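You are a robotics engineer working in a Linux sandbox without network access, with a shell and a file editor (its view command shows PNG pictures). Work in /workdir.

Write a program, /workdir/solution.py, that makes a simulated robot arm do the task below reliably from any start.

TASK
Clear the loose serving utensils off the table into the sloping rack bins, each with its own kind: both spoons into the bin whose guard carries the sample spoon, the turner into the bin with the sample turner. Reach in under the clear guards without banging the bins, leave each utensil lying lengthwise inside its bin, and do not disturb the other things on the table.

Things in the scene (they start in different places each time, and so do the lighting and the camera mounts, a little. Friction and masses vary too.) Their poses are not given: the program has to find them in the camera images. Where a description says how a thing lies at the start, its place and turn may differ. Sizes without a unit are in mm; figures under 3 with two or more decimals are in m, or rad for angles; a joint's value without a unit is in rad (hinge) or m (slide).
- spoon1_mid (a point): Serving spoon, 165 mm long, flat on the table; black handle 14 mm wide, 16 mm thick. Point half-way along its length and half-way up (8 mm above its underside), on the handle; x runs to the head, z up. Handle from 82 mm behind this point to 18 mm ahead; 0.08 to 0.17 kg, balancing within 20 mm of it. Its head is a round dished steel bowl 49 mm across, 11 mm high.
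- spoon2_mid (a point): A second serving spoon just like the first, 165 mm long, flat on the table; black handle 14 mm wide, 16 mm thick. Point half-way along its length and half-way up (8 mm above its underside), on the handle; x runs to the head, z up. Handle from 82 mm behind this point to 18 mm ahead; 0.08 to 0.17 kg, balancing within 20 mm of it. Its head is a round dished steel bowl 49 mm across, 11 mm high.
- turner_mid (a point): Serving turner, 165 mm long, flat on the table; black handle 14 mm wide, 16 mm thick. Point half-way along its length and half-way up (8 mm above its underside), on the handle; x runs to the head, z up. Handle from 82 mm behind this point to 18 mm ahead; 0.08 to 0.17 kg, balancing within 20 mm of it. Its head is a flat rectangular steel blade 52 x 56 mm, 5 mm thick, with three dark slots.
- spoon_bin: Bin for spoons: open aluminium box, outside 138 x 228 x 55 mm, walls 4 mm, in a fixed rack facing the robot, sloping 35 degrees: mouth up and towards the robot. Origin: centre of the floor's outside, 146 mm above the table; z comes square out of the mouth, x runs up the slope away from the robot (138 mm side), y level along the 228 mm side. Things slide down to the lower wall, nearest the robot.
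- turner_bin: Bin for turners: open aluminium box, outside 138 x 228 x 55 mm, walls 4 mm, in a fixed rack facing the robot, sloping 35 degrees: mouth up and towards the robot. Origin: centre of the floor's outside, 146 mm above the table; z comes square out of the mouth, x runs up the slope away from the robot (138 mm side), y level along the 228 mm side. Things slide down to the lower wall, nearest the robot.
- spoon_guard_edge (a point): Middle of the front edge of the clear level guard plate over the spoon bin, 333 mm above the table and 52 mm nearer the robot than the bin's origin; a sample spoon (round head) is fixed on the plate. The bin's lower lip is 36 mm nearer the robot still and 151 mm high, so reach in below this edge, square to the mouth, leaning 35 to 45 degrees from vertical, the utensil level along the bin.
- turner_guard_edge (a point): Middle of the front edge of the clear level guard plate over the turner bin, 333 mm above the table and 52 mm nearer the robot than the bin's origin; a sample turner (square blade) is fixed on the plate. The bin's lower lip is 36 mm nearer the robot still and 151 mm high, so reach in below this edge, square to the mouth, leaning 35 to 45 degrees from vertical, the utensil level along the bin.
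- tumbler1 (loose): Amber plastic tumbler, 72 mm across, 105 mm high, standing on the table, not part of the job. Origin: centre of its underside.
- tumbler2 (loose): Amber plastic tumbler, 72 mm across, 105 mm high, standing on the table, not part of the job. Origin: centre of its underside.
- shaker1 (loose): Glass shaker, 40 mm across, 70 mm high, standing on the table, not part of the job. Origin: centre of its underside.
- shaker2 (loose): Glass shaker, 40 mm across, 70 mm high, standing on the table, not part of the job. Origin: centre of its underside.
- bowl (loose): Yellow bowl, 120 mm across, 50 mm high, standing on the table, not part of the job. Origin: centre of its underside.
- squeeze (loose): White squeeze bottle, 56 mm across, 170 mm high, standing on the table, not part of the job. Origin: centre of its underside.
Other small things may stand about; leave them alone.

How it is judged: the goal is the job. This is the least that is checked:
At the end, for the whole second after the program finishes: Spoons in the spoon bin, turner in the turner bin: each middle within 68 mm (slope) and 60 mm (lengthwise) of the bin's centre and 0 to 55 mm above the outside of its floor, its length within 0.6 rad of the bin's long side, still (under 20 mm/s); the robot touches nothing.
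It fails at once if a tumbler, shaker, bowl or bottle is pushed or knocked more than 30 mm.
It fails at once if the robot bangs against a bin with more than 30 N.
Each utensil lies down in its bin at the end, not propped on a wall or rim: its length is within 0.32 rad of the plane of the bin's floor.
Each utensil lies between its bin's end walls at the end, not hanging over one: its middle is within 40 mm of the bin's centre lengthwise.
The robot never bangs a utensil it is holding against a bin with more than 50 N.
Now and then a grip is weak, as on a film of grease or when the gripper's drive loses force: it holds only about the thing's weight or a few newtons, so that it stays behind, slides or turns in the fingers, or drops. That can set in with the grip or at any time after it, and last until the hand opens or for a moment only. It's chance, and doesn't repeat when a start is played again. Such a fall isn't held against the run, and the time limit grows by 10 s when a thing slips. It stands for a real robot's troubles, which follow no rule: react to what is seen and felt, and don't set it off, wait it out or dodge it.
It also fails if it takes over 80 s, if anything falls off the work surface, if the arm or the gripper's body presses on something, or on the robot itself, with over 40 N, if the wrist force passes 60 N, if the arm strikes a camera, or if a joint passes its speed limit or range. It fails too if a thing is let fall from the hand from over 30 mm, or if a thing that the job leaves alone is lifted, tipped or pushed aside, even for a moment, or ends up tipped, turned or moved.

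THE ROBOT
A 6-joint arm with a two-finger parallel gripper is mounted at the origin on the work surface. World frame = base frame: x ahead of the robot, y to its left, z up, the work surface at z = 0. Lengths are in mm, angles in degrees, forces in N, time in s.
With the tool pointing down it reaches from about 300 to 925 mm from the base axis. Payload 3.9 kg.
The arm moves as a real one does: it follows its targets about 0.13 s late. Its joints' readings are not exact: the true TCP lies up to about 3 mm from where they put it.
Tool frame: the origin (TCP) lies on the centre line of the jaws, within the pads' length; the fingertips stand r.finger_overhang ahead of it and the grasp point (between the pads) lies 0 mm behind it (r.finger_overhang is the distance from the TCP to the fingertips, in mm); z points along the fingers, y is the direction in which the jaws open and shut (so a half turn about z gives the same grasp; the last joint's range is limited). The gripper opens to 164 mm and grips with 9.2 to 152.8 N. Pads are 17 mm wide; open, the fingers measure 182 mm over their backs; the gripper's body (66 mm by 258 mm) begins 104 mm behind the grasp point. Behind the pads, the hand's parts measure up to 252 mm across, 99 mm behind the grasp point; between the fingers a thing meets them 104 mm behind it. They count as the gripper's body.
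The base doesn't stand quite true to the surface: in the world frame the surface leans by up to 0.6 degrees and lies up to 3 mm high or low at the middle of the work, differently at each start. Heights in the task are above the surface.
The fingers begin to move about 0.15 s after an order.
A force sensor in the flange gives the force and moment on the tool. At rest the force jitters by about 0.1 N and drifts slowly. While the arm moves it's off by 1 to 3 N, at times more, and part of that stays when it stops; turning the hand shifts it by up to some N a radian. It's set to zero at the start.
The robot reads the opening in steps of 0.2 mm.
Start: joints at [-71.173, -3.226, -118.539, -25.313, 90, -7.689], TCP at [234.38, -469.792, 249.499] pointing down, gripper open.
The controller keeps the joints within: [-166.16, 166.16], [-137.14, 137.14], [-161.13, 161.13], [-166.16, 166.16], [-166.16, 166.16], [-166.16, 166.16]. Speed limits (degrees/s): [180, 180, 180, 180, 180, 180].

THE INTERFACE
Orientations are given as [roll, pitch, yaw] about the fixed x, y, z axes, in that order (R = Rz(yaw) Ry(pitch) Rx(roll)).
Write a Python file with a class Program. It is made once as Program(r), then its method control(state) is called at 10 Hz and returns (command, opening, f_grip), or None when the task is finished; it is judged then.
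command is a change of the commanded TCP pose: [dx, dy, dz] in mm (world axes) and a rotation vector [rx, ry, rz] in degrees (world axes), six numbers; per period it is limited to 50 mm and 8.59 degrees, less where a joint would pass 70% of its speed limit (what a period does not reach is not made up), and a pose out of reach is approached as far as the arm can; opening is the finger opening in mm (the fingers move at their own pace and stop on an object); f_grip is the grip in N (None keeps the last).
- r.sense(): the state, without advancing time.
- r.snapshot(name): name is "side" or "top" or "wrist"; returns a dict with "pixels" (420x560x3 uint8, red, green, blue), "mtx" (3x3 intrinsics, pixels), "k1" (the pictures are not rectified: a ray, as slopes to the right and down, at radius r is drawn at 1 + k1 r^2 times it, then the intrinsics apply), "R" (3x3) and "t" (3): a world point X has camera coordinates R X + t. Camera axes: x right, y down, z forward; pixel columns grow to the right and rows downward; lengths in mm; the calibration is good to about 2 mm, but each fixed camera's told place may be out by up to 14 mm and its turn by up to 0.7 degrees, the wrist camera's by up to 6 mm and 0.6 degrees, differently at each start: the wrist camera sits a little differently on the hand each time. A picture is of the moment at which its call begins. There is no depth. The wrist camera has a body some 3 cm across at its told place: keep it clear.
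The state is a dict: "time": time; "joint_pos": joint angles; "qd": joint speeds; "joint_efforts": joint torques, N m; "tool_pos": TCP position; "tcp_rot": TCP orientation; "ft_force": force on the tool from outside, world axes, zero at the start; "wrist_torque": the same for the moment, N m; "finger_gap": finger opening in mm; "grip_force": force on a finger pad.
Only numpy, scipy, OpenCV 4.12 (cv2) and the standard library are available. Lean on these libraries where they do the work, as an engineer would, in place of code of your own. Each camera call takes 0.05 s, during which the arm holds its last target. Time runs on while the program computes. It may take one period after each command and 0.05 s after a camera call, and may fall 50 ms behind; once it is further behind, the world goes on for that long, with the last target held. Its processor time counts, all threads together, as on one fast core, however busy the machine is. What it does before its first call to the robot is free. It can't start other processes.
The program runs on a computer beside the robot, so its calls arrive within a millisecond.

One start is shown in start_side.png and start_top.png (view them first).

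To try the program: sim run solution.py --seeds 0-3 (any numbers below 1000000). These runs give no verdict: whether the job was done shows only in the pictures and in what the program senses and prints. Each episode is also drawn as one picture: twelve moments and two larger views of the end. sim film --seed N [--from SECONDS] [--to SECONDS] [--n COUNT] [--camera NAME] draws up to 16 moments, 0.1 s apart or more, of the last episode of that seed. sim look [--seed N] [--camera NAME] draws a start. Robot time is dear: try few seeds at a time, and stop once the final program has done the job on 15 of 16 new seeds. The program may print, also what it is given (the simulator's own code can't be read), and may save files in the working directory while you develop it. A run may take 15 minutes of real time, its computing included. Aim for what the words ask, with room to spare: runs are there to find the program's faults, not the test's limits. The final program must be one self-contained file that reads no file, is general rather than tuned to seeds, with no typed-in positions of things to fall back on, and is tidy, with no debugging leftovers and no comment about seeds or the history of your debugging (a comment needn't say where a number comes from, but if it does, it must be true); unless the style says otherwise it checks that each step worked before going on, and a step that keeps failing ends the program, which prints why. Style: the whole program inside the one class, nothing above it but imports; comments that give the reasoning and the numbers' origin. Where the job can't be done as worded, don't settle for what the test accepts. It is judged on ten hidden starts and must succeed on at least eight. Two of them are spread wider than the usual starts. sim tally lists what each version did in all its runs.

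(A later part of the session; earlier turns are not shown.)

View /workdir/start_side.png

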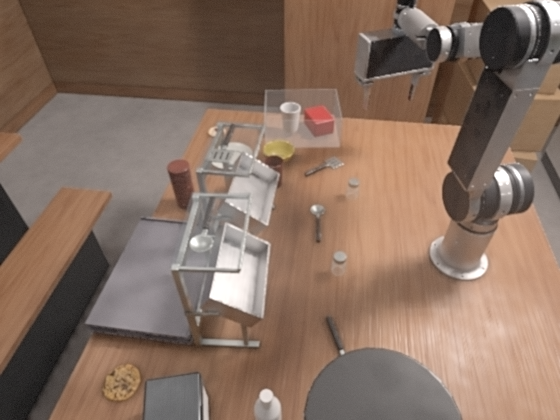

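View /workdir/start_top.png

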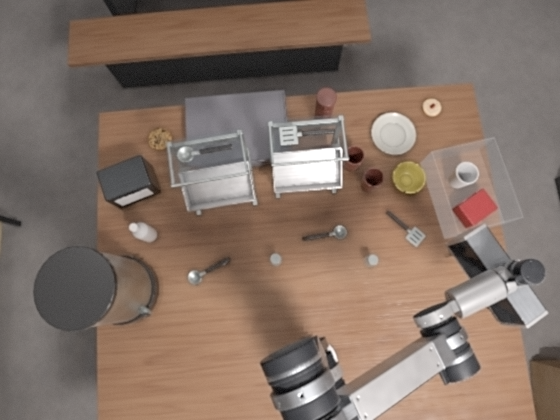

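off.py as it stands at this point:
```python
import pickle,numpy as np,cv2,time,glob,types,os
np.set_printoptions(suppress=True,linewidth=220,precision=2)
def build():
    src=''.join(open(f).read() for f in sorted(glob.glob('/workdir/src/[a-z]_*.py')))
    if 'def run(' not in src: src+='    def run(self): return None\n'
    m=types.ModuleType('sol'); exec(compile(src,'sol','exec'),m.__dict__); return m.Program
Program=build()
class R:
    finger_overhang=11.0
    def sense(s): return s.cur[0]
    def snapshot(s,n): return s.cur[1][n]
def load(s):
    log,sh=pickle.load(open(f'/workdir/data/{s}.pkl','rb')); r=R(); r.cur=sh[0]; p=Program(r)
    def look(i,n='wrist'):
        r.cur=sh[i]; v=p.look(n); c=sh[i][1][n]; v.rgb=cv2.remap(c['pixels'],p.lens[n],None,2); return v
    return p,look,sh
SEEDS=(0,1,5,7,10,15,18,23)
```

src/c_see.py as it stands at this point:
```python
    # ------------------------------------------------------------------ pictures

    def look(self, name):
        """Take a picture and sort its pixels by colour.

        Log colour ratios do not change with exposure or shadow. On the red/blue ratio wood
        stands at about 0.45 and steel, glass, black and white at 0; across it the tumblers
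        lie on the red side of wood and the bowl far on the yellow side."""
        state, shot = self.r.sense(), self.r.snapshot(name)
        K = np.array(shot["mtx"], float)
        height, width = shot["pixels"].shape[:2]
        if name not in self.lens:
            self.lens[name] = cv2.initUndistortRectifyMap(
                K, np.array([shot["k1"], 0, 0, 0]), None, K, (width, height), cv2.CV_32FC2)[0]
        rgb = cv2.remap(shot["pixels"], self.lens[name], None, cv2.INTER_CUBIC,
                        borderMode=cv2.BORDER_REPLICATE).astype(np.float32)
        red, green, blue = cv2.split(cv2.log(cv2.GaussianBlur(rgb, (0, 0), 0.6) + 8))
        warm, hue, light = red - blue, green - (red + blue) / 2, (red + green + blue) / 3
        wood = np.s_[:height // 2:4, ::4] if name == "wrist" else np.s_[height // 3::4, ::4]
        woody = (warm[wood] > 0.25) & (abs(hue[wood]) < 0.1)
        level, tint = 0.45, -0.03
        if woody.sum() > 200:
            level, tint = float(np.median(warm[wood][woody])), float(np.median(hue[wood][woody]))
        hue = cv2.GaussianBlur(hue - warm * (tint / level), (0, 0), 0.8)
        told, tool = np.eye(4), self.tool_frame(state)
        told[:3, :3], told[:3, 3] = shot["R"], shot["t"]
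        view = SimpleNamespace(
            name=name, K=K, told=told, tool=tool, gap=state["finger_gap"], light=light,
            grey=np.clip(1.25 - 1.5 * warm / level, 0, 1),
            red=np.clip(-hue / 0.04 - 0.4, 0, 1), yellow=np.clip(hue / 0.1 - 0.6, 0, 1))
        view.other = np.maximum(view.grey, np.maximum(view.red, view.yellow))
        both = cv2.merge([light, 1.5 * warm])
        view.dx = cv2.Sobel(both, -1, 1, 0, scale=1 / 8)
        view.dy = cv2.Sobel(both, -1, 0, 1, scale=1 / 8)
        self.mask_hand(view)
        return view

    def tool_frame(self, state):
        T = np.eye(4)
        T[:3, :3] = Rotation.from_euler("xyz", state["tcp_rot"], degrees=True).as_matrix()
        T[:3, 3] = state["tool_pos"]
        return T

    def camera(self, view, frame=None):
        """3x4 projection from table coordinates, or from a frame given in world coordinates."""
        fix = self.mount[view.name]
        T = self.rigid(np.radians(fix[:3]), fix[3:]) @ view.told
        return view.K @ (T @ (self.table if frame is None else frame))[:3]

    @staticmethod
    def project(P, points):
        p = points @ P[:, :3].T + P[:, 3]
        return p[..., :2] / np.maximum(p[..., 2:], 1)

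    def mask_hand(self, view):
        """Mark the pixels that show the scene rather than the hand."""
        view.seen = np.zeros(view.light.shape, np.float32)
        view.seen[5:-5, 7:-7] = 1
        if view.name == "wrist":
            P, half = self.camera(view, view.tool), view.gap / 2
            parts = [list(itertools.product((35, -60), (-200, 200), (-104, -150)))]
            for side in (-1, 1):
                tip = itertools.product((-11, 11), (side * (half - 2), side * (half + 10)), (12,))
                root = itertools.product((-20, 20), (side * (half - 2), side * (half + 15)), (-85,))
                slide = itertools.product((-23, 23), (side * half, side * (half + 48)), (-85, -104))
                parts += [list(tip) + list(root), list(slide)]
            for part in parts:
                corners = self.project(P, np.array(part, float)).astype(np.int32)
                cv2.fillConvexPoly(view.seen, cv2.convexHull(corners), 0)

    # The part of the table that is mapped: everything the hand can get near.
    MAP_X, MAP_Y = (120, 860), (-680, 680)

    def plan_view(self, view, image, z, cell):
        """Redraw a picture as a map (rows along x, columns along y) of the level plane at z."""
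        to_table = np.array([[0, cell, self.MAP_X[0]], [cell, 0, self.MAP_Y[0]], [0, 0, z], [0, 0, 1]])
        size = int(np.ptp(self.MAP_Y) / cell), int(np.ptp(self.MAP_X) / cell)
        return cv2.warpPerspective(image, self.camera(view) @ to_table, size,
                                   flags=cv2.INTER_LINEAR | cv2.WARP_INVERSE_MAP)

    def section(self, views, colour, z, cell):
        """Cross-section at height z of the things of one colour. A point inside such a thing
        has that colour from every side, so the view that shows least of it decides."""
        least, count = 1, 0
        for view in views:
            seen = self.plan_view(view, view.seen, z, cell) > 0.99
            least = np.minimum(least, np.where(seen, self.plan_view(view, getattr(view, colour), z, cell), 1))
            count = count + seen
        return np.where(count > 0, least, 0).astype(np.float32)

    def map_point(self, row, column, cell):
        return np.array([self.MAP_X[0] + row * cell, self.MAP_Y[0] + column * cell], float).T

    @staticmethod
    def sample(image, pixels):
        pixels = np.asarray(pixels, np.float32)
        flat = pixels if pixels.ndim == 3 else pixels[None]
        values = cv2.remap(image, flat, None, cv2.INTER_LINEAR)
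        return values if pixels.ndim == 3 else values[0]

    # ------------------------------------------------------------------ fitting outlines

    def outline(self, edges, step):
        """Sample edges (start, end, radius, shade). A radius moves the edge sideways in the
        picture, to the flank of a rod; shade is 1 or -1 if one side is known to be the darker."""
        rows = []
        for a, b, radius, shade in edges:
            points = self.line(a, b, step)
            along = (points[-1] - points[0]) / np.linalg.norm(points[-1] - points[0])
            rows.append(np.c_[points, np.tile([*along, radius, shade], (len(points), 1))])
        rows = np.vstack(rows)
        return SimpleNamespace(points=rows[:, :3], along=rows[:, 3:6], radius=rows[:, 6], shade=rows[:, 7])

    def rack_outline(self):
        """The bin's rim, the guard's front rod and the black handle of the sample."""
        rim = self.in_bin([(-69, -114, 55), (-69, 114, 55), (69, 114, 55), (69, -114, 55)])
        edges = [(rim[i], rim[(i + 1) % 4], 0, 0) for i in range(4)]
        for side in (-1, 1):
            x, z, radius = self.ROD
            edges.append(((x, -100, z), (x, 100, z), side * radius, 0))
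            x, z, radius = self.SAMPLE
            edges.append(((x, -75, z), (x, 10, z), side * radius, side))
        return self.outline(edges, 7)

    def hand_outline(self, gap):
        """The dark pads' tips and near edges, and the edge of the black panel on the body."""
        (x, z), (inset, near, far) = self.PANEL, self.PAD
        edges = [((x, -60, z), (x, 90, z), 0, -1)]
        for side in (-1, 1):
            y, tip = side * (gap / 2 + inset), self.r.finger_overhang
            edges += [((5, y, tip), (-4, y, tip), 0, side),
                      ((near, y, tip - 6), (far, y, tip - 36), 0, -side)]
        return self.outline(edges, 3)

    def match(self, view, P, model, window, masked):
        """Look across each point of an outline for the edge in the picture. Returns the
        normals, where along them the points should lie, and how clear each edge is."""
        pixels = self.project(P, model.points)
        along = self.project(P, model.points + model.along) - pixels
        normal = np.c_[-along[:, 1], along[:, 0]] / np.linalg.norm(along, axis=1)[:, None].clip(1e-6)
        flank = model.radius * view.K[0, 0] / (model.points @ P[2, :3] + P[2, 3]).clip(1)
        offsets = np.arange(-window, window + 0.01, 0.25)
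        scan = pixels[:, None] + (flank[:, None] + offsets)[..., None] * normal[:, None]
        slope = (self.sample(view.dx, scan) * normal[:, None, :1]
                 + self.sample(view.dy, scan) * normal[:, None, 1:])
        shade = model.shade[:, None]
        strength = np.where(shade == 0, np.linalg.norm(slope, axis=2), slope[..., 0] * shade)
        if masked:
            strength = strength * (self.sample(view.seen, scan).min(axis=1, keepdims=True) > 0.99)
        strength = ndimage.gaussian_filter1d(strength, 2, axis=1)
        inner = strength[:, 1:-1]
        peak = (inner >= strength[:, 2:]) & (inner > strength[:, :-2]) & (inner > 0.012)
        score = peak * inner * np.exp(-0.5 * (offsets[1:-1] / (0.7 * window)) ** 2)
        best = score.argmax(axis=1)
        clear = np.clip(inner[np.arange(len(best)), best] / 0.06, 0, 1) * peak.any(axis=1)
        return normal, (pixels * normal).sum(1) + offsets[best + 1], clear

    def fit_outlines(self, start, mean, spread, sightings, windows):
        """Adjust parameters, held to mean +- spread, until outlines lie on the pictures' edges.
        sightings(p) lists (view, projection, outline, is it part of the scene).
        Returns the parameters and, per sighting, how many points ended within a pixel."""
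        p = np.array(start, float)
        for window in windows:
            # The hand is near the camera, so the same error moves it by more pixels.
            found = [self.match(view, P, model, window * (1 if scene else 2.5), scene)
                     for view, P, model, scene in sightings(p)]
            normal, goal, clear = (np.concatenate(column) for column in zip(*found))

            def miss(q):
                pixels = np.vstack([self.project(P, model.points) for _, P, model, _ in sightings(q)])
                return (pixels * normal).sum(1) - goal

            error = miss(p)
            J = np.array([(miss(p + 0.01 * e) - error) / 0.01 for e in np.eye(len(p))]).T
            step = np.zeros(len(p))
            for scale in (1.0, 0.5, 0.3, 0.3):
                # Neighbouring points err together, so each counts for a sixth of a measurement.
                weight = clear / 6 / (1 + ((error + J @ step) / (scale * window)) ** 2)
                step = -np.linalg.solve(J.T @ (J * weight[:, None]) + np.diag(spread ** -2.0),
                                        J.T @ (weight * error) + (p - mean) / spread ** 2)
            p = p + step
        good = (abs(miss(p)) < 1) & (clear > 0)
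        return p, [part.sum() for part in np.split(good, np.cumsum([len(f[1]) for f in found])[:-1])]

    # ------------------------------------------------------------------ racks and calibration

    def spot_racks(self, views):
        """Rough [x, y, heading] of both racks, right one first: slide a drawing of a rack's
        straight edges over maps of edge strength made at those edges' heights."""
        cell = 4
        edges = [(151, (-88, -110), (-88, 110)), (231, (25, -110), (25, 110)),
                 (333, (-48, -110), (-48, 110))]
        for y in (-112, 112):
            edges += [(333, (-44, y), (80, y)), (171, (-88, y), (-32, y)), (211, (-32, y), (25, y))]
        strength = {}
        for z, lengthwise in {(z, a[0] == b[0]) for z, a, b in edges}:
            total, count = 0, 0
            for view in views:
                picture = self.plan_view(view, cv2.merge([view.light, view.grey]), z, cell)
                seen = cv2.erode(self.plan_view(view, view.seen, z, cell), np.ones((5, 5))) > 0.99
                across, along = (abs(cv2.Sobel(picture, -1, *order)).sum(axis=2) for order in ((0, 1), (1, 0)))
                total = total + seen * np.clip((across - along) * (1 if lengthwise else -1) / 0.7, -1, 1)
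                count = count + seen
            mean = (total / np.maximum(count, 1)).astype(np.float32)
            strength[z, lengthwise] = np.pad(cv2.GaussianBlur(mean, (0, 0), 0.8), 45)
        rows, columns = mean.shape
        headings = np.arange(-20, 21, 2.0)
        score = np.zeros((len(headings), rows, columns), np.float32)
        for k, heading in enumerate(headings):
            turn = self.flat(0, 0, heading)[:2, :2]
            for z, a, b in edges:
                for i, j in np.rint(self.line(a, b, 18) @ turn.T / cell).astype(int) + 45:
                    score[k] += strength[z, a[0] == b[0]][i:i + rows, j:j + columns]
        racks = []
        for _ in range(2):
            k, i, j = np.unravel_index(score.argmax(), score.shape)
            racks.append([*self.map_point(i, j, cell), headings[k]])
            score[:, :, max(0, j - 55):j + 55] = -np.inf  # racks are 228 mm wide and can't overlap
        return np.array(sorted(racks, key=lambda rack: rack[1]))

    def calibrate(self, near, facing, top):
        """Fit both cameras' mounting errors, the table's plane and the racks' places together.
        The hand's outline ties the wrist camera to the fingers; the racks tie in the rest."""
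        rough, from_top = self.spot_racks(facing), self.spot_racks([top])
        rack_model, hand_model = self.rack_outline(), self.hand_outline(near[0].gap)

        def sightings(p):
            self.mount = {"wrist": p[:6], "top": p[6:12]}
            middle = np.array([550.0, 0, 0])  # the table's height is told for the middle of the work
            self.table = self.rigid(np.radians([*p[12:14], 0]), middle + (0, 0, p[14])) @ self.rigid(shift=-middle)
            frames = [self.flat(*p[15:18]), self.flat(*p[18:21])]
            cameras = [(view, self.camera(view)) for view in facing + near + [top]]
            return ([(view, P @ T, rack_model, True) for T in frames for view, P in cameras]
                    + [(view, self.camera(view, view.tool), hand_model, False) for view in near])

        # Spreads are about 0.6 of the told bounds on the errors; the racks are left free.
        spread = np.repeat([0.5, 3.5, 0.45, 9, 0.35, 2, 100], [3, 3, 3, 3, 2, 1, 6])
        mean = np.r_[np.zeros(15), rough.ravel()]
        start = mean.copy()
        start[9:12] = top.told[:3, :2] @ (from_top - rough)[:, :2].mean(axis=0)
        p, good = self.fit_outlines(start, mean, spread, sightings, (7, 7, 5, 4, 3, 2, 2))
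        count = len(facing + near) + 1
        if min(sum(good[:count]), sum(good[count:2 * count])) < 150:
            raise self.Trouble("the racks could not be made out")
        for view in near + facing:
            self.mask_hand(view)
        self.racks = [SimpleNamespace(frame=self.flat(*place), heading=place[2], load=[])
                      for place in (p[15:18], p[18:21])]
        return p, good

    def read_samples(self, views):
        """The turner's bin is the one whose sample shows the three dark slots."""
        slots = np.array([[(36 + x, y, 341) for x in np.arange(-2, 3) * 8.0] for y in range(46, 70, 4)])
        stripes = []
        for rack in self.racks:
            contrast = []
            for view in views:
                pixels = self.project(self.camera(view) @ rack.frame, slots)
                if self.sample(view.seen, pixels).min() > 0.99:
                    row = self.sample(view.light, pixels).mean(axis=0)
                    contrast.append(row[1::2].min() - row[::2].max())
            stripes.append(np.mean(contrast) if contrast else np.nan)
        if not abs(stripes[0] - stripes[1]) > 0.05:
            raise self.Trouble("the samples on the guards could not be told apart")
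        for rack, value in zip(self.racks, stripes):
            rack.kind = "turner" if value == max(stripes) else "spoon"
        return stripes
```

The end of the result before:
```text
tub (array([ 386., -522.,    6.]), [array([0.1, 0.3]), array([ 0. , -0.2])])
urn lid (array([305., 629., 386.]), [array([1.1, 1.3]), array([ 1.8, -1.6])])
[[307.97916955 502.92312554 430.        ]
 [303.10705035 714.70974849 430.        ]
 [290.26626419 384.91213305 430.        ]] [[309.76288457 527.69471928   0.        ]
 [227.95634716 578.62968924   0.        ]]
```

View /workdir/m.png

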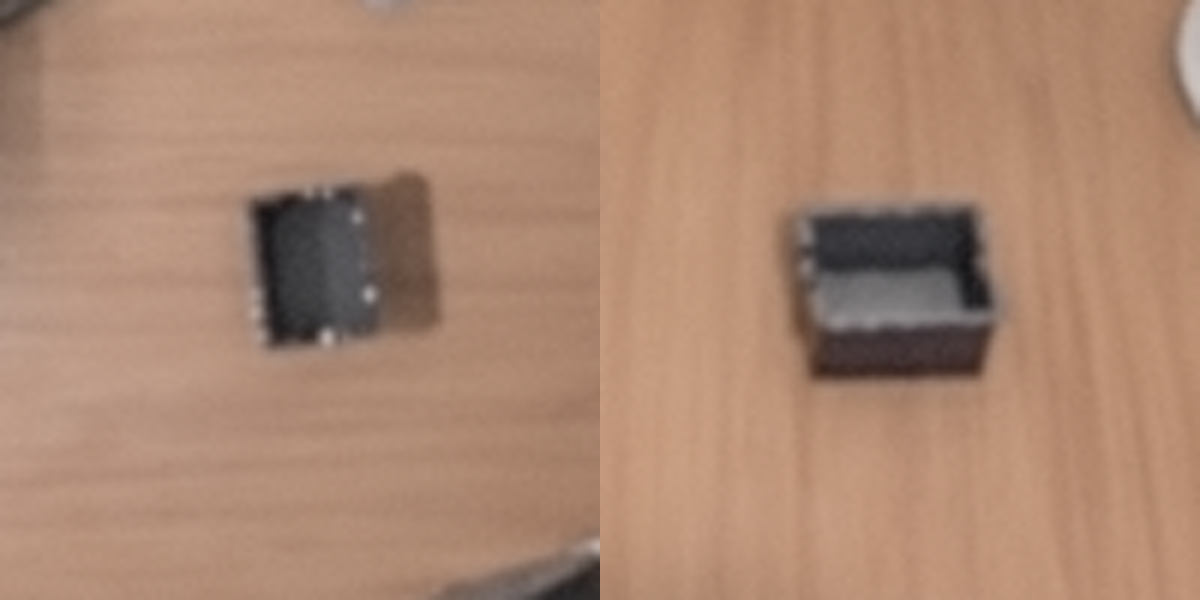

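```bash
cd /workdir/src; python3 - <<'E'
s=open('c_see.py').read()
a=s.index('    def section(');b=s.index('    def map_point')
s=s[:a]+'''    def section(self, views, colour, z, cell):
        """Map of one colour at height z, averaged over the views that see each spot. What
        really is at that height falls on the same spot in all of them; the rest is smeared."""
        total, count = 0, 0
        for view in views:
            seen = self.plan_view(view, view.seen, z, cell) * view.weight
            total = total + seen * self.plan_view(view, getattr(view, colour), z, cell)
            count = count + seen
        return total / np.maximum(count, 0.1)

'''+s[b:]
s=s.replace("light=light,\n","light=light,\n            weight=1.0 if name == \"wrist\" else 0.5,\n")
open('c_see.py','w').write(s)
E
cat > d_find.py <<'E'
    # ------------------------------------------------------------------ things on the table

    def mask_racks(self, view):
        """Leave out the pixels in which bins and guards hide the table."""
        box = self.in_bin(list(itertools.product((-72, 72), (-117, 117), (-2, 57))))
        guard = np.array(list(itertools.product((-55, 92), (-117, 117), (322, 345))), float)
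        for rack, part in itertools.product(self.racks, (box, guard)):
            P = self.camera(view) @ rack.frame
            if (part @ P[2, :3] + P[2, 3]).min() > 20:
                corners = self.project(P, part).astype(np.int32)
                cv2.fillConvexPoly(view.seen, cv2.convexHull(corners), 0)
        return view

    @staticmethod
    def utensil_distance(kind, x, y):
        """Signed distance from a utensil's outline seen from above."""
        def box(a, b, half):
            return np.maximum(abs(x - (a + b) / 2) - (b - a) / 2, abs(y) - half)
        head = np.hypot(x - 58, y) - 24.5 if kind == "spoon" else box(30.5, 82.5, 28)
        return np.minimum(np.minimum(box(-82.5, 18, 7.5), box(18, 36, 5)), head)

    def utensil_pattern(self, kind):
        """Points in a band along the outline, and how grey each should look."""
        x, y = np.mgrid[-90:91:2.5, -35:36:2.5].reshape(2, -1)
        distance = self.utensil_distance(kind, x, y)
        z = np.where((x > 28) & (kind == "turner"), 4, 8)
        band = abs(distance) < 6
        return np.c_[x, y, z][band], np.clip(0.5 - distance[band] / 4, 0, 1)

    def likeness(self, views, cameras, points, grey):
        """Correlation between a pattern and what the views show at its points."""
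        total, count = 0, 0
        for view, P in zip(views, cameras):
            pixels = self.project(P, points)
            seen = self.sample(view.seen, pixels) * view.weight
            total, count = total + seen * self.sample(view.grey, pixels), count + seen
        weight = np.minimum(count, 1)
        if weight.sum() < 0.1 * len(points):
            return 0.0
        c = np.cov(total / np.maximum(count, 1e-3), grey, aweights=weight)
        return c[0, 1] / np.sqrt((c[0, 0] + 0.005) * (c[1, 1] + 1e-6))

    def fit_utensil(self, views, kind, place):
        """Refine a utensil's [x, y, heading] on the table; `fit` is 1 for a perfect match."""
        points, grey = self.utensil_pattern(kind)
        cameras = [self.camera(view) for view in views]
        result = optimize.minimize(
            lambda p: -self.likeness(views, cameras, self.apply(self.flat(*p), points), grey),
            place, method="Nelder-Mead",
            options=dict(initial_simplex=place + 4 * np.eye(4, 3), xatol=0.3, fatol=0.01, maxfev=90))
        return SimpleNamespace(kind=kind, place=result.x, fit=-result.fun)

    def find_utensils(self, views):
        """All utensils on the table, best match first: a grey bar with a grey head, on wood."""
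        cell = 3
        grey = self.section(views, "grey", 8, cell)
        x, y = np.mgrid[-31:32, -31:32] * cell
        best, best_heading = np.zeros_like(grey), np.zeros_like(grey)

        def contrast(inside, outside):
            kernel = inside / inside.sum() - outside / outside.sum()
            return cv2.filter2D(grey, -1, kernel.astype(np.float32))

        for heading in range(0, 360, 12):
            c, s = np.cos(np.radians(heading)), np.sin(np.radians(heading))
            along, across = c * x + s * y, abs(c * y - s * x)
            shaft, head = abs(along + 30) < 48, np.hypot(along - 57, across)
            score = np.minimum(contrast(shaft & (across < 6), shaft & (abs(across - 17) < 5)),
                               contrast(head < 21, (abs(head - 38) < 4) & (along > 35)))
            best_heading[score > best] = heading
            best = np.maximum(best, score)
        found = []
        for _ in range(6):
            i, j = np.unravel_index(best.argmax(), best.shape)
            if best[i, j] < 0.2:
                break
            place = np.r_[self.map_point(i, j, cell), best_heading[i, j]]
            cv2.circle(best, (int(j), int(i)), 12, 0, -1)
            near = [view for view in views if self.sample(view.seen, self.project(
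                self.camera(view) @ self.flat(*place), np.array([(-50, 0, 8), (55, 0, 8)]))).any()]
            spoon = self.fit_utensil(near, "spoon", place)
            thing = max(spoon, self.fit_utensil(near, "turner", spoon.place), key=lambda u: u.fit)
            if thing.fit > 0.6 and all(np.hypot(*(thing.place - u.place)[:2]) > 15 for u in found):
                found.append(thing)
        return sorted(found, key=lambda u: -u.fit)

    def find_round(self, views, colour, heights, radius, least, taken):
        """Centres of the upright round things of one colour and radius, away from `taken`."""
        cell = 3
        image = np.min([self.section(views, colour, z, cell) for z in heights], axis=0)
        n = int(radius / cell) + 5
        distance = np.hypot(*np.mgrid[-n:n + 1, -n:n + 1]) * cell
        inside, outside = distance < radius - 1, abs(distance - radius - 8) < 5
        score = cv2.filter2D(image, -1, (inside / inside.sum() - outside / outside.sum()).astype(np.float32))
        centres = []
        while score.max() > least:
            i, j = np.unravel_index(score.argmax(), score.shape)
            centre = self.map_point(i, j, cell)
            if all(np.hypot(*(centre - other)) > 30 for other in taken):
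                centres.append(np.r_[centre, score.max()])
            cv2.circle(score, (int(j), int(i)), int(1.7 * radius / cell), 0, -1)
        return centres

    def find_strangers(self, views, known):
        """Footprints (convex polygons) of whatever else stands on the table."""
        cell = 4
        foot = np.ones_like(self.plan_view(views[0], views[0].seen, 12, cell))
        covered = np.zeros(foot.shape, bool)
        for view in views:
            seen = self.plan_view(view, view.seen, 12, cell) > 0.99
            other = cv2.dilate(self.plan_view(view, view.other, 12, cell), np.ones((3, 3)))
            foot, covered = np.where(seen, np.minimum(foot, other), foot), covered | seen
        foot = (foot > 0.35) & covered
        spots = np.argwhere(foot)
        distance = cKDTree(known[:, :2]).query(self.map_point(*spots.T, cell), distance_upper_bound=25)[0]
        foot[tuple(spots[np.isfinite(distance)].T)] = False
        joined = cv2.morphologyEx(foot.astype(np.uint8), cv2.MORPH_CLOSE, np.ones((5, 5)))
        contours = cv2.findContours(joined, cv2.RETR_EXTERNAL, cv2.CHAIN_APPROX_SIMPLE)[0]
        hulls = [cv2.convexHull(contour)[:, 0] for contour in contours]
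        return [self.map_point(hull[:, 1], hull[:, 0], cell) for hull in hulls
                if cv2.contourArea(hull) * cell**2 > 25**2]

E
cat > ../t8.py <<'E'
from off import *
rows=[]
for s in SEEDS:
    p,look,sh=load(f'sv{s}')
    V=[look(i) for i in range(6)];top=look(0,'top');top2=look(5,'top')
    par,good=p.calibrate([V[1],V[3],V[5]],[V[2],V[4]],top)
    p.mask_hand(V[0])
    top.grey=np.minimum(top.grey,top2.grey);top.other=np.minimum(top.other,top2.other)
    A=[p.mask_racks(v) for v in V+[top]]
    t0=time.time();U=p.find_utensils(A);t1=time.time()
    print(s,[(u.kind,u.place.round(1).tolist(),round(u.fit,2)) for u in U],round(t1-t0,2))
    for u in U: print('   ',[ (p.fit_utensil([v],u.kind,u.place).place-u.place).round(1).tolist() for v in A if p.fit_utensil([v],u.kind,u.place).fit>.7], p.fit_utensil(A,'spoon' if u.kind!='spoon' else 'turner',u.place).fit.round(2))
    heads=[p.apply(p.flat(*u.place),[57,0,0])[:2] for u in U];t0=time.time()
    sk=p.find_round(A,'grey',[68],19,.3,heads);tu=p.find_round(A,'red',[100],35,.25,[]);bo=p.find_round(A,'yellow',[48],60,.3,[]);bt=p.find_round(A,'grey',[60,120],28,.25,heads)
    for n,x in zip(('shaker','tumb','bowl','bottle'),(sk,tu,bo,bt)): print('  ',n,[np.r_[a[:2].round(),a[2].round(2)].tolist() for a in x])
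    known=[p.apply(p.flat(*u.place),[(x,0,0) for x in range(-80,81,10)]+[(57,20,0),(57,-20,0)]) for u in U]
    for x,r in ((sk[:2],20),(tu,36),(bo,60),(bt[:1],28)): known+=[p.ring(a[0],a[1],0,rr,10) for a in x for rr in (r,r/2)]
    for k in p.racks: known.append(p.apply(k.frame,[(x,y,0) for x in range(-70,200,20) for y in range(-110,111,20)]))
    S=p.find_strangers(A,np.vstack(known));print(round(time.time()-t0,2))
    im=p.plan_view(top,top.rgb,0,2).copy();px=lambda P:np.round((np.asarray(P)[:,:2]-[120,-680])/2)[:,::-1].astype(np.int32)
    for q in px(np.vstack(known)): cv2.circle(im,tuple(q.tolist()),1,(0,255,0),-1)
    for h in S: cv2.polylines(im,[px(h)],True,(0,0,255))
    rows.append(im[::-1,::-1])
cv2.imwrite('m.png',np.hstack([np.vstack(rows[:4]),np.vstack(rows[4:])])[...,::-1])
E
cd ..; python3 t8.py
```

View /workdir/m.png

```text
0 [('turner', [595.0, -322.3, 40.8], np.float64(0.85)), ('spoon', [471.4, 329.2, 101.6], np.float64(0.81)), ('spoon', [451.5, 52.6, 102.6], np.float64(0.78))] 0.4
    [[4.3, 0.6, -1.3], [-1.2, -0.6, 0.3], [0.3, -0.9, -0.5], [-0.5, -0.1, 0.1]] 0.7
    [[3.7, 0.3, 1.1], [0.1, 1.1, -0.1], [-2.2, 4.0, -1.8], [-0.3, -0.7, -0.0]] 0.69
    [[2.3, 1.2, -1.2], [-0.5, 0.5, -0.3], [-2.2, -0.8, -1.7]] 0.68
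   shaker [[351.0, 103.0, 0.87], [357.0, -230.0, 0.85], [213.0, 562.0, 0.53], [795.0, 367.0, 0.52], [501.0, 547.0, 0.45], [855.0, 4.0, 0.45], [633.0, 541.0, 0.45], [798.0, 298.0, 0.44], [735.0, -122.0, 0.41], [753.0, 565.0, 0.41], [855.0, -530.0, 0.41], [612.0, 622.0, 0.4], [345.0, 676.0, 0.39], [711.0, 58.0, 0.39], [687.0, -164.0, 0.38], [711.0, 184.0, 0.36], [474.0, 532.0, 0.34], [642.0, 85.0, 0.34], [753.0, 247.0, 0.33], [765.0, -308.0, 0.32], [393.0, 676.0, 0.32], [642.0, 181.0, 0.32], [621.0, 586.0, 0.32], [714.0, -383.0, 0.32], [717.0, -350.0, 0.32], [594.0, 88.0, 0.31], [741.0, 46.0, 0.31], [735.0, -323.0, 0.31], [654.0, -470.0, 0.31], [630.0, -254.0, 0.31], [711.0, 547.0, 0.31], [345.0, 529.0, 0.3], [798.0, -311.0, 0.3], [729.0, -413.0, 0.3]]
   tumb [[753.0, -224.0, 0.8], [576.0, -224.0, 0.77], [441.0, -590.0, 0.36], [513.0, -638.0, 0.29]]
   bowl [[630.0, -404.0, 0.85]]
   bottle [[483.0, 511.0, 0.56], [810.0, 319.0, 0.53], [726.0, 562.0, 0.45], [717.0, 82.0, 0.4], [789.0, -320.0, 0.39], [726.0, -389.0, 0.38], [354.0, 103.0, 0.38], [723.0, 172.0, 0.35], [651.0, -479.0, 0.33], [642.0, 553.0, 0.31], [732.0, -344.0, 0.31], [597.0, -614.0, 0.3], [342.0, 676.0, 0.29], [624.0, 637.0, 0.28], [855.0, 316.0, 0.28], [363.0, -224.0, 0.26], [855.0, -5.0, 0.26], [810.0, 52.0, 0.25]]
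0.11
1 [('spoon', [514.6, -276.7, 11.7], np.float64(0.85)), ('spoon', [410.6, 172.0, 66.7], np.float64(0.85)), ('turner', [478.1, -54.7, 147.1], np.float64(0.77)), ('spoon', [658.1, 95.4, 3.8], np.float64(0.76)), ('spoon', [652.4, 164.2, 8.0], np.float64(0.62))] 0.43
    [[2.2, 1.6, 0.3], [0.2, 0.5, 0.2], [0.3, 0.3, -1.1], [-0.4, -0.9, 0.5], [-2.3, -0.9, 0.2]] 0.71
    [[-0.1, 0.3, -0.0], [-0.3, -0.3, 0.1]] 0.72
    [[1.4, -1.3, 1.2], [-1.7, 1.1, 0.2], [-0.5, 0.1, -0.3], [-4.6, 1.0, 0.2], [-0.3, -0.6, -1.5]] 0.46
    [[-1.5, -0.1, 1.6], [0.7, 0.5, 0.2], [0.2, 1.9, 1.9]] 0.64
    [[0.5, -4.7, -4.1]] 0.52
   shaker [[381.0, 37.0, 0.92], [369.0, -236.0, 0.83], [855.0, 370.0, 0.68], [786.0, 46.0, 0.63], [768.0, 292.0, 0.56], [720.0, 139.0, 0.55], [216.0, 562.0, 0.54], [483.0, 496.0, 0.49], [282.0, 154.0, 0.48], [660.0, 112.0, 0.46], [465.0, 469.0, 0.43], [228.0, 151.0, 0.43], [645.0, 148.0, 0.43], [768.0, 577.0, 0.41], [399.0, 676.0, 0.41], [639.0, 532.0, 0.37], [783.0, 76.0, 0.36], [225.0, 181.0, 0.35], [276.0, 187.0, 0.34], [855.0, -527.0, 0.34], [723.0, -341.0, 0.34], [834.0, 79.0, 0.33], [765.0, -308.0, 0.33], [750.0, 142.0, 0.32], [798.0, -434.0, 0.32], [765.0, -434.0, 0.32], [750.0, -86.0, 0.32], [852.0, 163.0, 0.32], [816.0, 313.0, 0.32], [657.0, -470.0, 0.32], [717.0, -386.0, 0.31], [783.0, 157.0, 0.31], [705.0, -131.0, 0.3], [819.0, 46.0, 0.3], [738.0, -419.0, 0.3], [828.0, 142.0, 0.3], [615.0, 622.0, 0.3], [675.0, -134.0, 0.3]]
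   tumb [[699.0, -272.0, 0.69], [705.0, -185.0, 0.69], [516.0, -635.0, 0.4], [444.0, -593.0, 0.39], [270.0, 166.0, 0.26]]
   bowl [[612.0, -413.0, 0.82]]
   bottle [[855.0, 310.0, 0.72], [477.0, 466.0, 0.63], [732.0, 142.0, 0.61], [798.0, 70.0, 0.57], [264.0, 163.0, 0.54], [855.0, 67.0, 0.53], [786.0, 148.0, 0.53], [855.0, 154.0, 0.52], [381.0, 40.0, 0.42], [729.0, 571.0, 0.42], [732.0, -395.0, 0.39], [786.0, -317.0, 0.36], [648.0, 544.0, 0.35], [657.0, -482.0, 0.34], [219.0, 160.0, 0.34], [729.0, -350.0, 0.33], [597.0, -611.0, 0.3], [627.0, 637.0, 0.29], [333.0, 676.0, 0.29], [375.0, -230.0, 0.26], [402.0, -542.0, 0.26], [420.0, -680.0, 0.25], [777.0, -401.0, 0.25], [396.0, 676.0, 0.25]]
0.11
5 [('spoon', [424.5, -279.6, 327.3], np.float64(0.86)), ('turner', [478.0, -128.0, 151.5], np.float64(0.8))] 0.38
    [[-1.5, -3.2, 2.4], [0.5, -0.4, -0.1], [-0.8, 0.6, 0.7]] 0.69
    [[0.7, -1.0, 0.8], [-2.9, -0.1, 1.1], [-0.1, -0.2, -0.2], [-4.6, 1.5, 0.1]] 0.52
   shaker [[414.0, 124.0, 0.88], [330.0, -170.0, 0.83], [855.0, 364.0, 0.7], [807.0, 37.0, 0.62], [762.0, 94.0, 0.6], [759.0, 325.0, 0.55], [732.0, 97.0, 0.54], [210.0, 562.0, 0.52], [792.0, 91.0, 0.51], [855.0, 241.0, 0.5], [756.0, 295.0, 0.5], [381.0, 394.0, 0.49], [708.0, 205.0, 0.49], [696.0, 103.0, 0.47], [723.0, 151.0, 0.47], [225.0, 151.0, 0.44], [273.0, 154.0, 0.44], [855.0, 208.0, 0.43], [687.0, 541.0, 0.42], [534.0, 490.0, 0.42], [714.0, -356.0, 0.41], [855.0, -527.0, 0.41], [765.0, -308.0, 0.4], [504.0, 475.0, 0.4], [852.0, 37.0, 0.4], [336.0, 676.0, 0.39], [381.0, 676.0, 0.37], [822.0, 88.0, 0.37], [768.0, 580.0, 0.37], [228.0, 187.0, 0.36], [636.0, 547.0, 0.35], [597.0, 112.0, 0.34], [264.0, 187.0, 0.33], [561.0, 157.0, 0.33], [471.0, -278.0, 0.33], [615.0, 625.0, 0.33], [747.0, 172.0, 0.33], [717.0, -395.0, 0.33], [645.0, 112.0, 0.32], [603.0, 160.0, 0.32], [801.0, -311.0, 0.32], [765.0, -434.0, 0.31], [792.0, 139.0, 0.31], [636.0, 163.0, 0.3], [735.0, -422.0, 0.3]]
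   tumb [[696.0, -287.0, 0.73], [630.0, -215.0, 0.61], [510.0, -638.0, 0.37], [441.0, -590.0, 0.37], [708.0, 166.0, 0.36], [234.0, 553.0, 0.36], [726.0, -113.0, 0.27], [327.0, 610.0, 0.25]]
   bowl [[615.0, -392.0, 0.9]]
   bottle [[735.0, 157.0, 0.64], [516.0, 463.0, 0.58], [264.0, 163.0, 0.52], [783.0, 151.0, 0.45], [780.0, -317.0, 0.44], [855.0, 238.0, 0.44], [855.0, 79.0, 0.42], [414.0, 127.0, 0.41], [696.0, 553.0, 0.39], [726.0, -389.0, 0.39], [330.0, -158.0, 0.38], [846.0, 328.0, 0.37], [771.0, 289.0, 0.35], [219.0, 160.0, 0.34], [732.0, 583.0, 0.34], [810.0, 85.0, 0.34], [594.0, -608.0, 0.32], [645.0, -473.0, 0.3], [384.0, 379.0, 0.3], [333.0, 676.0, 0.29], [837.0, 145.0, 0.27], [855.0, 187.0, 0.27], [765.0, 88.0, 0.27]]
0.1
7 [('spoon', [379.4, -240.8, 122.0], np.float64(0.89)), ('spoon', [553.9, -165.2, 169.0], np.float64(0.88)), ('turner', [372.4, 275.9, 289.6], np.float64(0.88)), ('turner', [696.5, 82.4, -2.4], np.float64(0.76)), ('spoon', [690.2, 163.7, 359.5], np.float64(0.72))] 0.39
    [[-0.5, 0.4, 0.6], [-0.4, -0.6, -0.1]] 0.72
    [[-0.8, 0.9, 0.3], [1.4, -1.6, -0.8], [0.3, -1.2, -0.3], [0.5, -2.4, -0.8]] 0.69
    [[-0.3, -0.7, -0.1], [-0.3, 0.5, -0.0]] 0.57
    [[-0.3, -0.2, -0.2], [-1.4, -1.1, -0.7]] 0.76
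    [[-2.2, 1.9, 1.1], [1.2, 0.2, 0.1]] 0.7
   shaker [[282.0, -143.0, 0.88], [357.0, 130.0, 0.83], [777.0, 28.0, 0.63], [741.0, -152.0, 0.63], [771.0, 271.0, 0.56], [774.0, 310.0, 0.53], [792.0, 76.0, 0.48], [720.0, 139.0, 0.47], [213.0, 562.0, 0.45], [531.0, 499.0, 0.44], [855.0, -524.0, 0.44], [771.0, 580.0, 0.43], [681.0, -137.0, 0.39], [723.0, 82.0, 0.39], [636.0, 544.0, 0.38], [528.0, 460.0, 0.38], [411.0, -647.0, 0.38], [399.0, -614.0, 0.37], [762.0, -128.0, 0.37], [855.0, 22.0, 0.37], [684.0, 550.0, 0.36], [375.0, 547.0, 0.34], [402.0, 586.0, 0.34], [621.0, 100.0, 0.34], [774.0, -437.0, 0.32], [807.0, 31.0, 0.32], [660.0, 97.0, 0.32], [717.0, -383.0, 0.32], [855.0, 160.0, 0.32], [771.0, -308.0, 0.32], [738.0, -323.0, 0.32], [741.0, -422.0, 0.32], [645.0, -140.0, 0.32], [405.0, 616.0, 0.32], [720.0, -350.0, 0.31], [822.0, 271.0, 0.31], [822.0, 124.0, 0.31], [783.0, 127.0, 0.31], [615.0, 625.0, 0.31], [813.0, 160.0, 0.31], [801.0, -311.0, 0.3], [501.0, 475.0, 0.3], [846.0, 307.0, 0.3]]
   tumb [[702.0, -230.0, 0.81], [591.0, -269.0, 0.78], [444.0, -590.0, 0.36], [519.0, -638.0, 0.25]]
   bowl [[633.0, -419.0, 0.82]]
   bottle [[516.0, 466.0, 0.63], [786.0, 274.0, 0.55], [855.0, 304.0, 0.48], [732.0, 577.0, 0.42], [279.0, -137.0, 0.41], [423.0, -680.0, 0.4], [783.0, 142.0, 0.4], [732.0, -392.0, 0.39], [363.0, 133.0, 0.39], [792.0, -320.0, 0.38], [606.0, -611.0, 0.37], [792.0, 61.0, 0.36], [690.0, 559.0, 0.32], [828.0, 136.0, 0.32], [855.0, 40.0, 0.31], [747.0, -332.0, 0.31], [720.0, -143.0, 0.26], [642.0, 562.0, 0.26]]
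0.11
10 [('spoon', [491.2, 219.2, 231.7], np.float64(0.89)), ('spoon', [522.7, 28.5, 87.4], np.float64(0.86)), ('turner', [450.0, -227.4, 284.1], np.float64(0.8)), ('spoon', [681.2, 64.6, 356.4], np.float64(0.71))] 0.42
    [[-1.9, -2.9, -1.8], [0.2, 0.2, -0.0], [-3.7, -2.8, -0.8], [-0.3, -0.7, -0.4]] 0.73
    [[0.3, -0.4, -0.3], [1.2, 0.6, -0.3], [-0.6, 0.5, -0.1], [-1.4, 0.2, -0.2], [-1.0, -0.5, 0.1]] 0.72
    [[0.3, -2.6, -0.2], [0.8, -1.0, -0.2], [-0.7, 1.8, 0.3]] 0.51
    [[1.1, -1.1, -0.5], [-0.5, 0.8, 0.2], [0.3, -0.5, 0.0]] 0.68
   shaker [[405.0, 112.0, 0.89], [306.0, -191.0, 0.8], [216.0, 565.0, 0.54], [783.0, 310.0, 0.54], [510.0, 508.0, 0.52], [789.0, 247.0, 0.49], [855.0, 16.0, 0.47], [714.0, 184.0, 0.46], [333.0, 676.0, 0.44], [282.0, 157.0, 0.43], [237.0, 151.0, 0.42], [483.0, 478.0, 0.42], [393.0, 676.0, 0.4], [768.0, 580.0, 0.39], [732.0, -326.0, 0.39], [792.0, -308.0, 0.38], [699.0, -167.0, 0.37], [636.0, 538.0, 0.36], [651.0, 82.0, 0.36], [774.0, 163.0, 0.36], [753.0, -125.0, 0.36], [855.0, 316.0, 0.34], [855.0, -527.0, 0.34], [636.0, 145.0, 0.34], [654.0, -470.0, 0.33], [855.0, 169.0, 0.33], [516.0, 49.0, 0.33], [831.0, 241.0, 0.32], [789.0, -434.0, 0.32], [759.0, -431.0, 0.32], [717.0, -389.0, 0.32], [714.0, -359.0, 0.32], [813.0, 313.0, 0.32], [732.0, -416.0, 0.31], [813.0, 166.0, 0.31], [513.0, 472.0, 0.31], [588.0, 142.0, 0.31], [819.0, -422.0, 0.3]]
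   tumb [[627.0, -233.0, 0.8], [732.0, -263.0, 0.77], [513.0, -638.0, 0.33], [441.0, -590.0, 0.33], [258.0, 166.0, 0.25]]
   bowl [[615.0, -413.0, 0.85]]
   bottle [[498.0, 475.0, 0.61], [795.0, 268.0, 0.56], [249.0, 157.0, 0.51], [795.0, -323.0, 0.43], [726.0, 577.0, 0.41], [729.0, -392.0, 0.39], [738.0, -338.0, 0.37], [405.0, 115.0, 0.37], [336.0, 676.0, 0.36], [855.0, 28.0, 0.34], [657.0, -482.0, 0.33], [315.0, -185.0, 0.33], [597.0, -608.0, 0.33], [855.0, 310.0, 0.32], [855.0, 160.0, 0.31], [711.0, 145.0, 0.31], [849.0, 253.0, 0.29], [705.0, 85.0, 0.29], [420.0, -680.0, 0.28], [645.0, 550.0, 0.28], [777.0, 151.0, 0.27], [627.0, 637.0, 0.26]]
0.11
15 [('spoon', [480.9, -213.2, 238.5], np.float64(0.88)), ('spoon', [520.4, 22.3, 93.2], np.float64(0.82)), ('turner', [657.4, 162.6, 358.6], np.float64(0.72)), ('spoon', [685.0, 159.9, -6.2], np.float64(0.64))] 0.4
    [[-0.6, -0.2, 1.5], [0.3, 0.1, 0.3], [-2.7, -3.0, -0.9], [-0.6, -0.4, -0.3], [-4.6, -2.1, -1.4], [0.8, 1.4, -1.0]] 0.71
    [[0.3, -0.0, -0.5], [1.0, 0.3, -0.5], [-0.2, 0.3, -0.3], [-0.9, -0.0, -0.4], [-0.2, -1.2, 0.3]] 0.71
    [[-0.4, 0.2, -0.4], [-0.1, 0.1, 0.6]] 0.74
    [[-7.2, 2.8, 6.0]] 0.68
   shaker [[360.0, 55.0, 0.9], [285.0, -218.0, 0.83], [783.0, 304.0, 0.65], [855.0, -524.0, 0.58], [798.0, 40.0, 0.58], [213.0, 562.0, 0.52], [510.0, 475.0, 0.51], [528.0, 529.0, 0.45], [360.0, 235.0, 0.44], [633.0, 541.0, 0.42], [738.0, -92.0, 0.4], [828.0, 76.0, 0.39], [798.0, 79.0, 0.38], [501.0, 514.0, 0.36], [855.0, 40.0, 0.36], [666.0, 106.0, 0.35], [648.0, 151.0, 0.35], [765.0, 580.0, 0.35], [753.0, 88.0, 0.34], [681.0, 550.0, 0.33], [510.0, 40.0, 0.33], [852.0, 292.0, 0.33], [525.0, 559.0, 0.32], [594.0, 109.0, 0.32], [762.0, -308.0, 0.32], [801.0, 160.0, 0.32], [840.0, 136.0, 0.32], [813.0, 307.0, 0.31], [636.0, -623.0, 0.31], [795.0, -308.0, 0.31], [612.0, 625.0, 0.31], [714.0, -356.0, 0.3], [399.0, -578.0, 0.3]]
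   tumb [[681.0, -260.0, 0.8], [588.0, -221.0, 0.75], [513.0, -638.0, 0.4], [441.0, -590.0, 0.38], [852.0, -122.0, 0.35]]
   bowl [[621.0, -419.0, 0.87]]
   bottle [[855.0, 307.0, 0.8], [510.0, 493.0, 0.7], [855.0, 148.0, 0.51], [813.0, 64.0, 0.48], [597.0, -614.0, 0.44], [291.0, -212.0, 0.42], [726.0, 574.0, 0.42], [363.0, 55.0, 0.39], [786.0, -317.0, 0.37], [729.0, -392.0, 0.36], [855.0, 46.0, 0.32], [732.0, -344.0, 0.28], [369.0, 226.0, 0.28], [681.0, 562.0, 0.25], [399.0, -548.0, 0.25]]
0.11
18 [('turner', [486.9, 274.9, 63.3], np.float64(0.86)), ('spoon', [483.7, -376.9, 17.5], np.float64(0.86)), ('spoon', [476.2, -20.5, 82.6], np.float64(0.85)), ('spoon', [651.7, -119.7, 0.8], np.float64(0.62))] 0.39
    [[0.9, -2.4, 0.1], [-0.5, -0.6, -0.1], [-1.9, 0.8, -0.6], [-0.1, 0.1, 0.3]] 0.55
    [[0.1, 1.0, 0.1], [0.4, 0.3, -0.1], [-0.8, 1.5, -3.4], [-0.9, -1.5, 0.4]] 0.71
    [[-0.1, 1.1, 0.5], [-0.4, 0.4, -1.9], [-0.6, 0.3, 0.1], [0.2, -1.1, 0.6], [-0.4, -2.0, -0.0]] 0.71
    [] 0.54
   shaker [[333.0, -179.0, 0.85], [351.0, 70.0, 0.84], [771.0, 34.0, 0.69], [792.0, 283.0, 0.55], [798.0, 343.0, 0.54], [216.0, 562.0, 0.51], [468.0, 508.0, 0.44], [714.0, 163.0, 0.43], [684.0, -137.0, 0.42], [771.0, 181.0, 0.42], [855.0, -527.0, 0.41], [633.0, 538.0, 0.4], [456.0, 469.0, 0.37], [324.0, 676.0, 0.37], [477.0, 1.0, 0.36], [756.0, 565.0, 0.35], [573.0, 106.0, 0.35], [801.0, 31.0, 0.34], [714.0, -383.0, 0.33], [621.0, 106.0, 0.33], [783.0, -437.0, 0.32], [813.0, 175.0, 0.32], [660.0, 106.0, 0.32], [753.0, -431.0, 0.32], [750.0, -314.0, 0.31], [717.0, -353.0, 0.31], [813.0, -428.0, 0.31], [615.0, 610.0, 0.31], [828.0, 340.0, 0.31], [780.0, -308.0, 0.3]]
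   tumb [[726.0, -233.0, 0.78], [630.0, -266.0, 0.67], [855.0, -113.0, 0.5], [441.0, -593.0, 0.37], [714.0, 142.0, 0.33], [513.0, -635.0, 0.32], [855.0, 157.0, 0.26]]
   bowl [[627.0, -410.0, 0.86]]
   bottle [[807.0, 295.0, 0.71], [465.0, 472.0, 0.63], [855.0, 295.0, 0.49], [855.0, 37.0, 0.44], [729.0, 568.0, 0.44], [354.0, 67.0, 0.43], [729.0, -392.0, 0.4], [324.0, 676.0, 0.4], [792.0, -320.0, 0.37], [729.0, 151.0, 0.37], [597.0, -611.0, 0.36], [855.0, 166.0, 0.32], [747.0, -329.0, 0.3], [780.0, 166.0, 0.3], [645.0, 544.0, 0.29], [624.0, 619.0, 0.28], [657.0, -485.0, 0.25]]
0.11
23 [('spoon', [503.2, -162.0, 92.1], np.float64(0.86)), ('spoon', [395.5, 186.0, 228.3], np.float64(0.83)), ('turner', [561.4, -347.1, 77.1], np.float64(0.83)), ('spoon', [655.9, -123.2, -3.0], np.float64(0.6))] 0.39
    [[0.4, 0.9, -0.1], [0.7, -0.3, -0.8], [-0.2, -0.6, -0.3], [-1.2, -1.0, -0.5], [2.3, -1.5, 2.1], [2.3, 2.6, 1.3]] 0.72
    [[-0.1, 0.4, 0.3], [-0.3, -0.7, -0.3]] 0.72
    [[1.1, 0.8, 0.7], [0.2, 0.2, -0.4], [0.3, 0.4, -0.8], [-0.6, -1.5, -0.2]] 0.58
    [[-0.3, 1.6, 1.2], [2.2, -0.6, 1.0]] 0.52
   shaker [[420.0, 79.0, 0.91], [372.0, -221.0, 0.85], [798.0, 28.0, 0.6], [786.0, 361.0, 0.51], [783.0, 286.0, 0.51], [855.0, -527.0, 0.5], [222.0, 568.0, 0.48], [561.0, 553.0, 0.45], [759.0, 565.0, 0.41], [768.0, 205.0, 0.4], [642.0, 100.0, 0.39], [723.0, 184.0, 0.39], [741.0, -101.0, 0.38], [735.0, 73.0, 0.37], [537.0, 514.0, 0.35], [411.0, -647.0, 0.34], [396.0, -599.0, 0.33], [714.0, -365.0, 0.33], [831.0, 280.0, 0.33], [591.0, 103.0, 0.33], [720.0, -398.0, 0.33], [678.0, 547.0, 0.32], [783.0, 319.0, 0.32], [369.0, 541.0, 0.31], [717.0, 544.0, 0.3], [798.0, -437.0, 0.3], [552.0, -260.0, 0.3]]
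   tumb [[591.0, -200.0, 0.79], [699.0, -263.0, 0.79], [732.0, 559.0, 0.38], [441.0, -593.0, 0.37], [516.0, -638.0, 0.34], [237.0, 559.0, 0.32], [771.0, 196.0, 0.28]]
   bowl [[642.0, -404.0, 0.86]]
   bottle [[795.0, 307.0, 0.52], [549.0, 508.0, 0.51], [600.0, -611.0, 0.49], [729.0, 562.0, 0.46], [420.0, 82.0, 0.43], [729.0, -392.0, 0.37], [723.0, 100.0, 0.37], [855.0, 49.0, 0.36], [726.0, 172.0, 0.35], [792.0, -320.0, 0.34], [855.0, 193.0, 0.33], [771.0, 187.0, 0.31], [522.0, -551.0, 0.29], [747.0, -326.0, 0.29], [378.0, -215.0, 0.27], [420.0, -677.0, 0.26], [855.0, 340.0, 0.26]]
0.11
```

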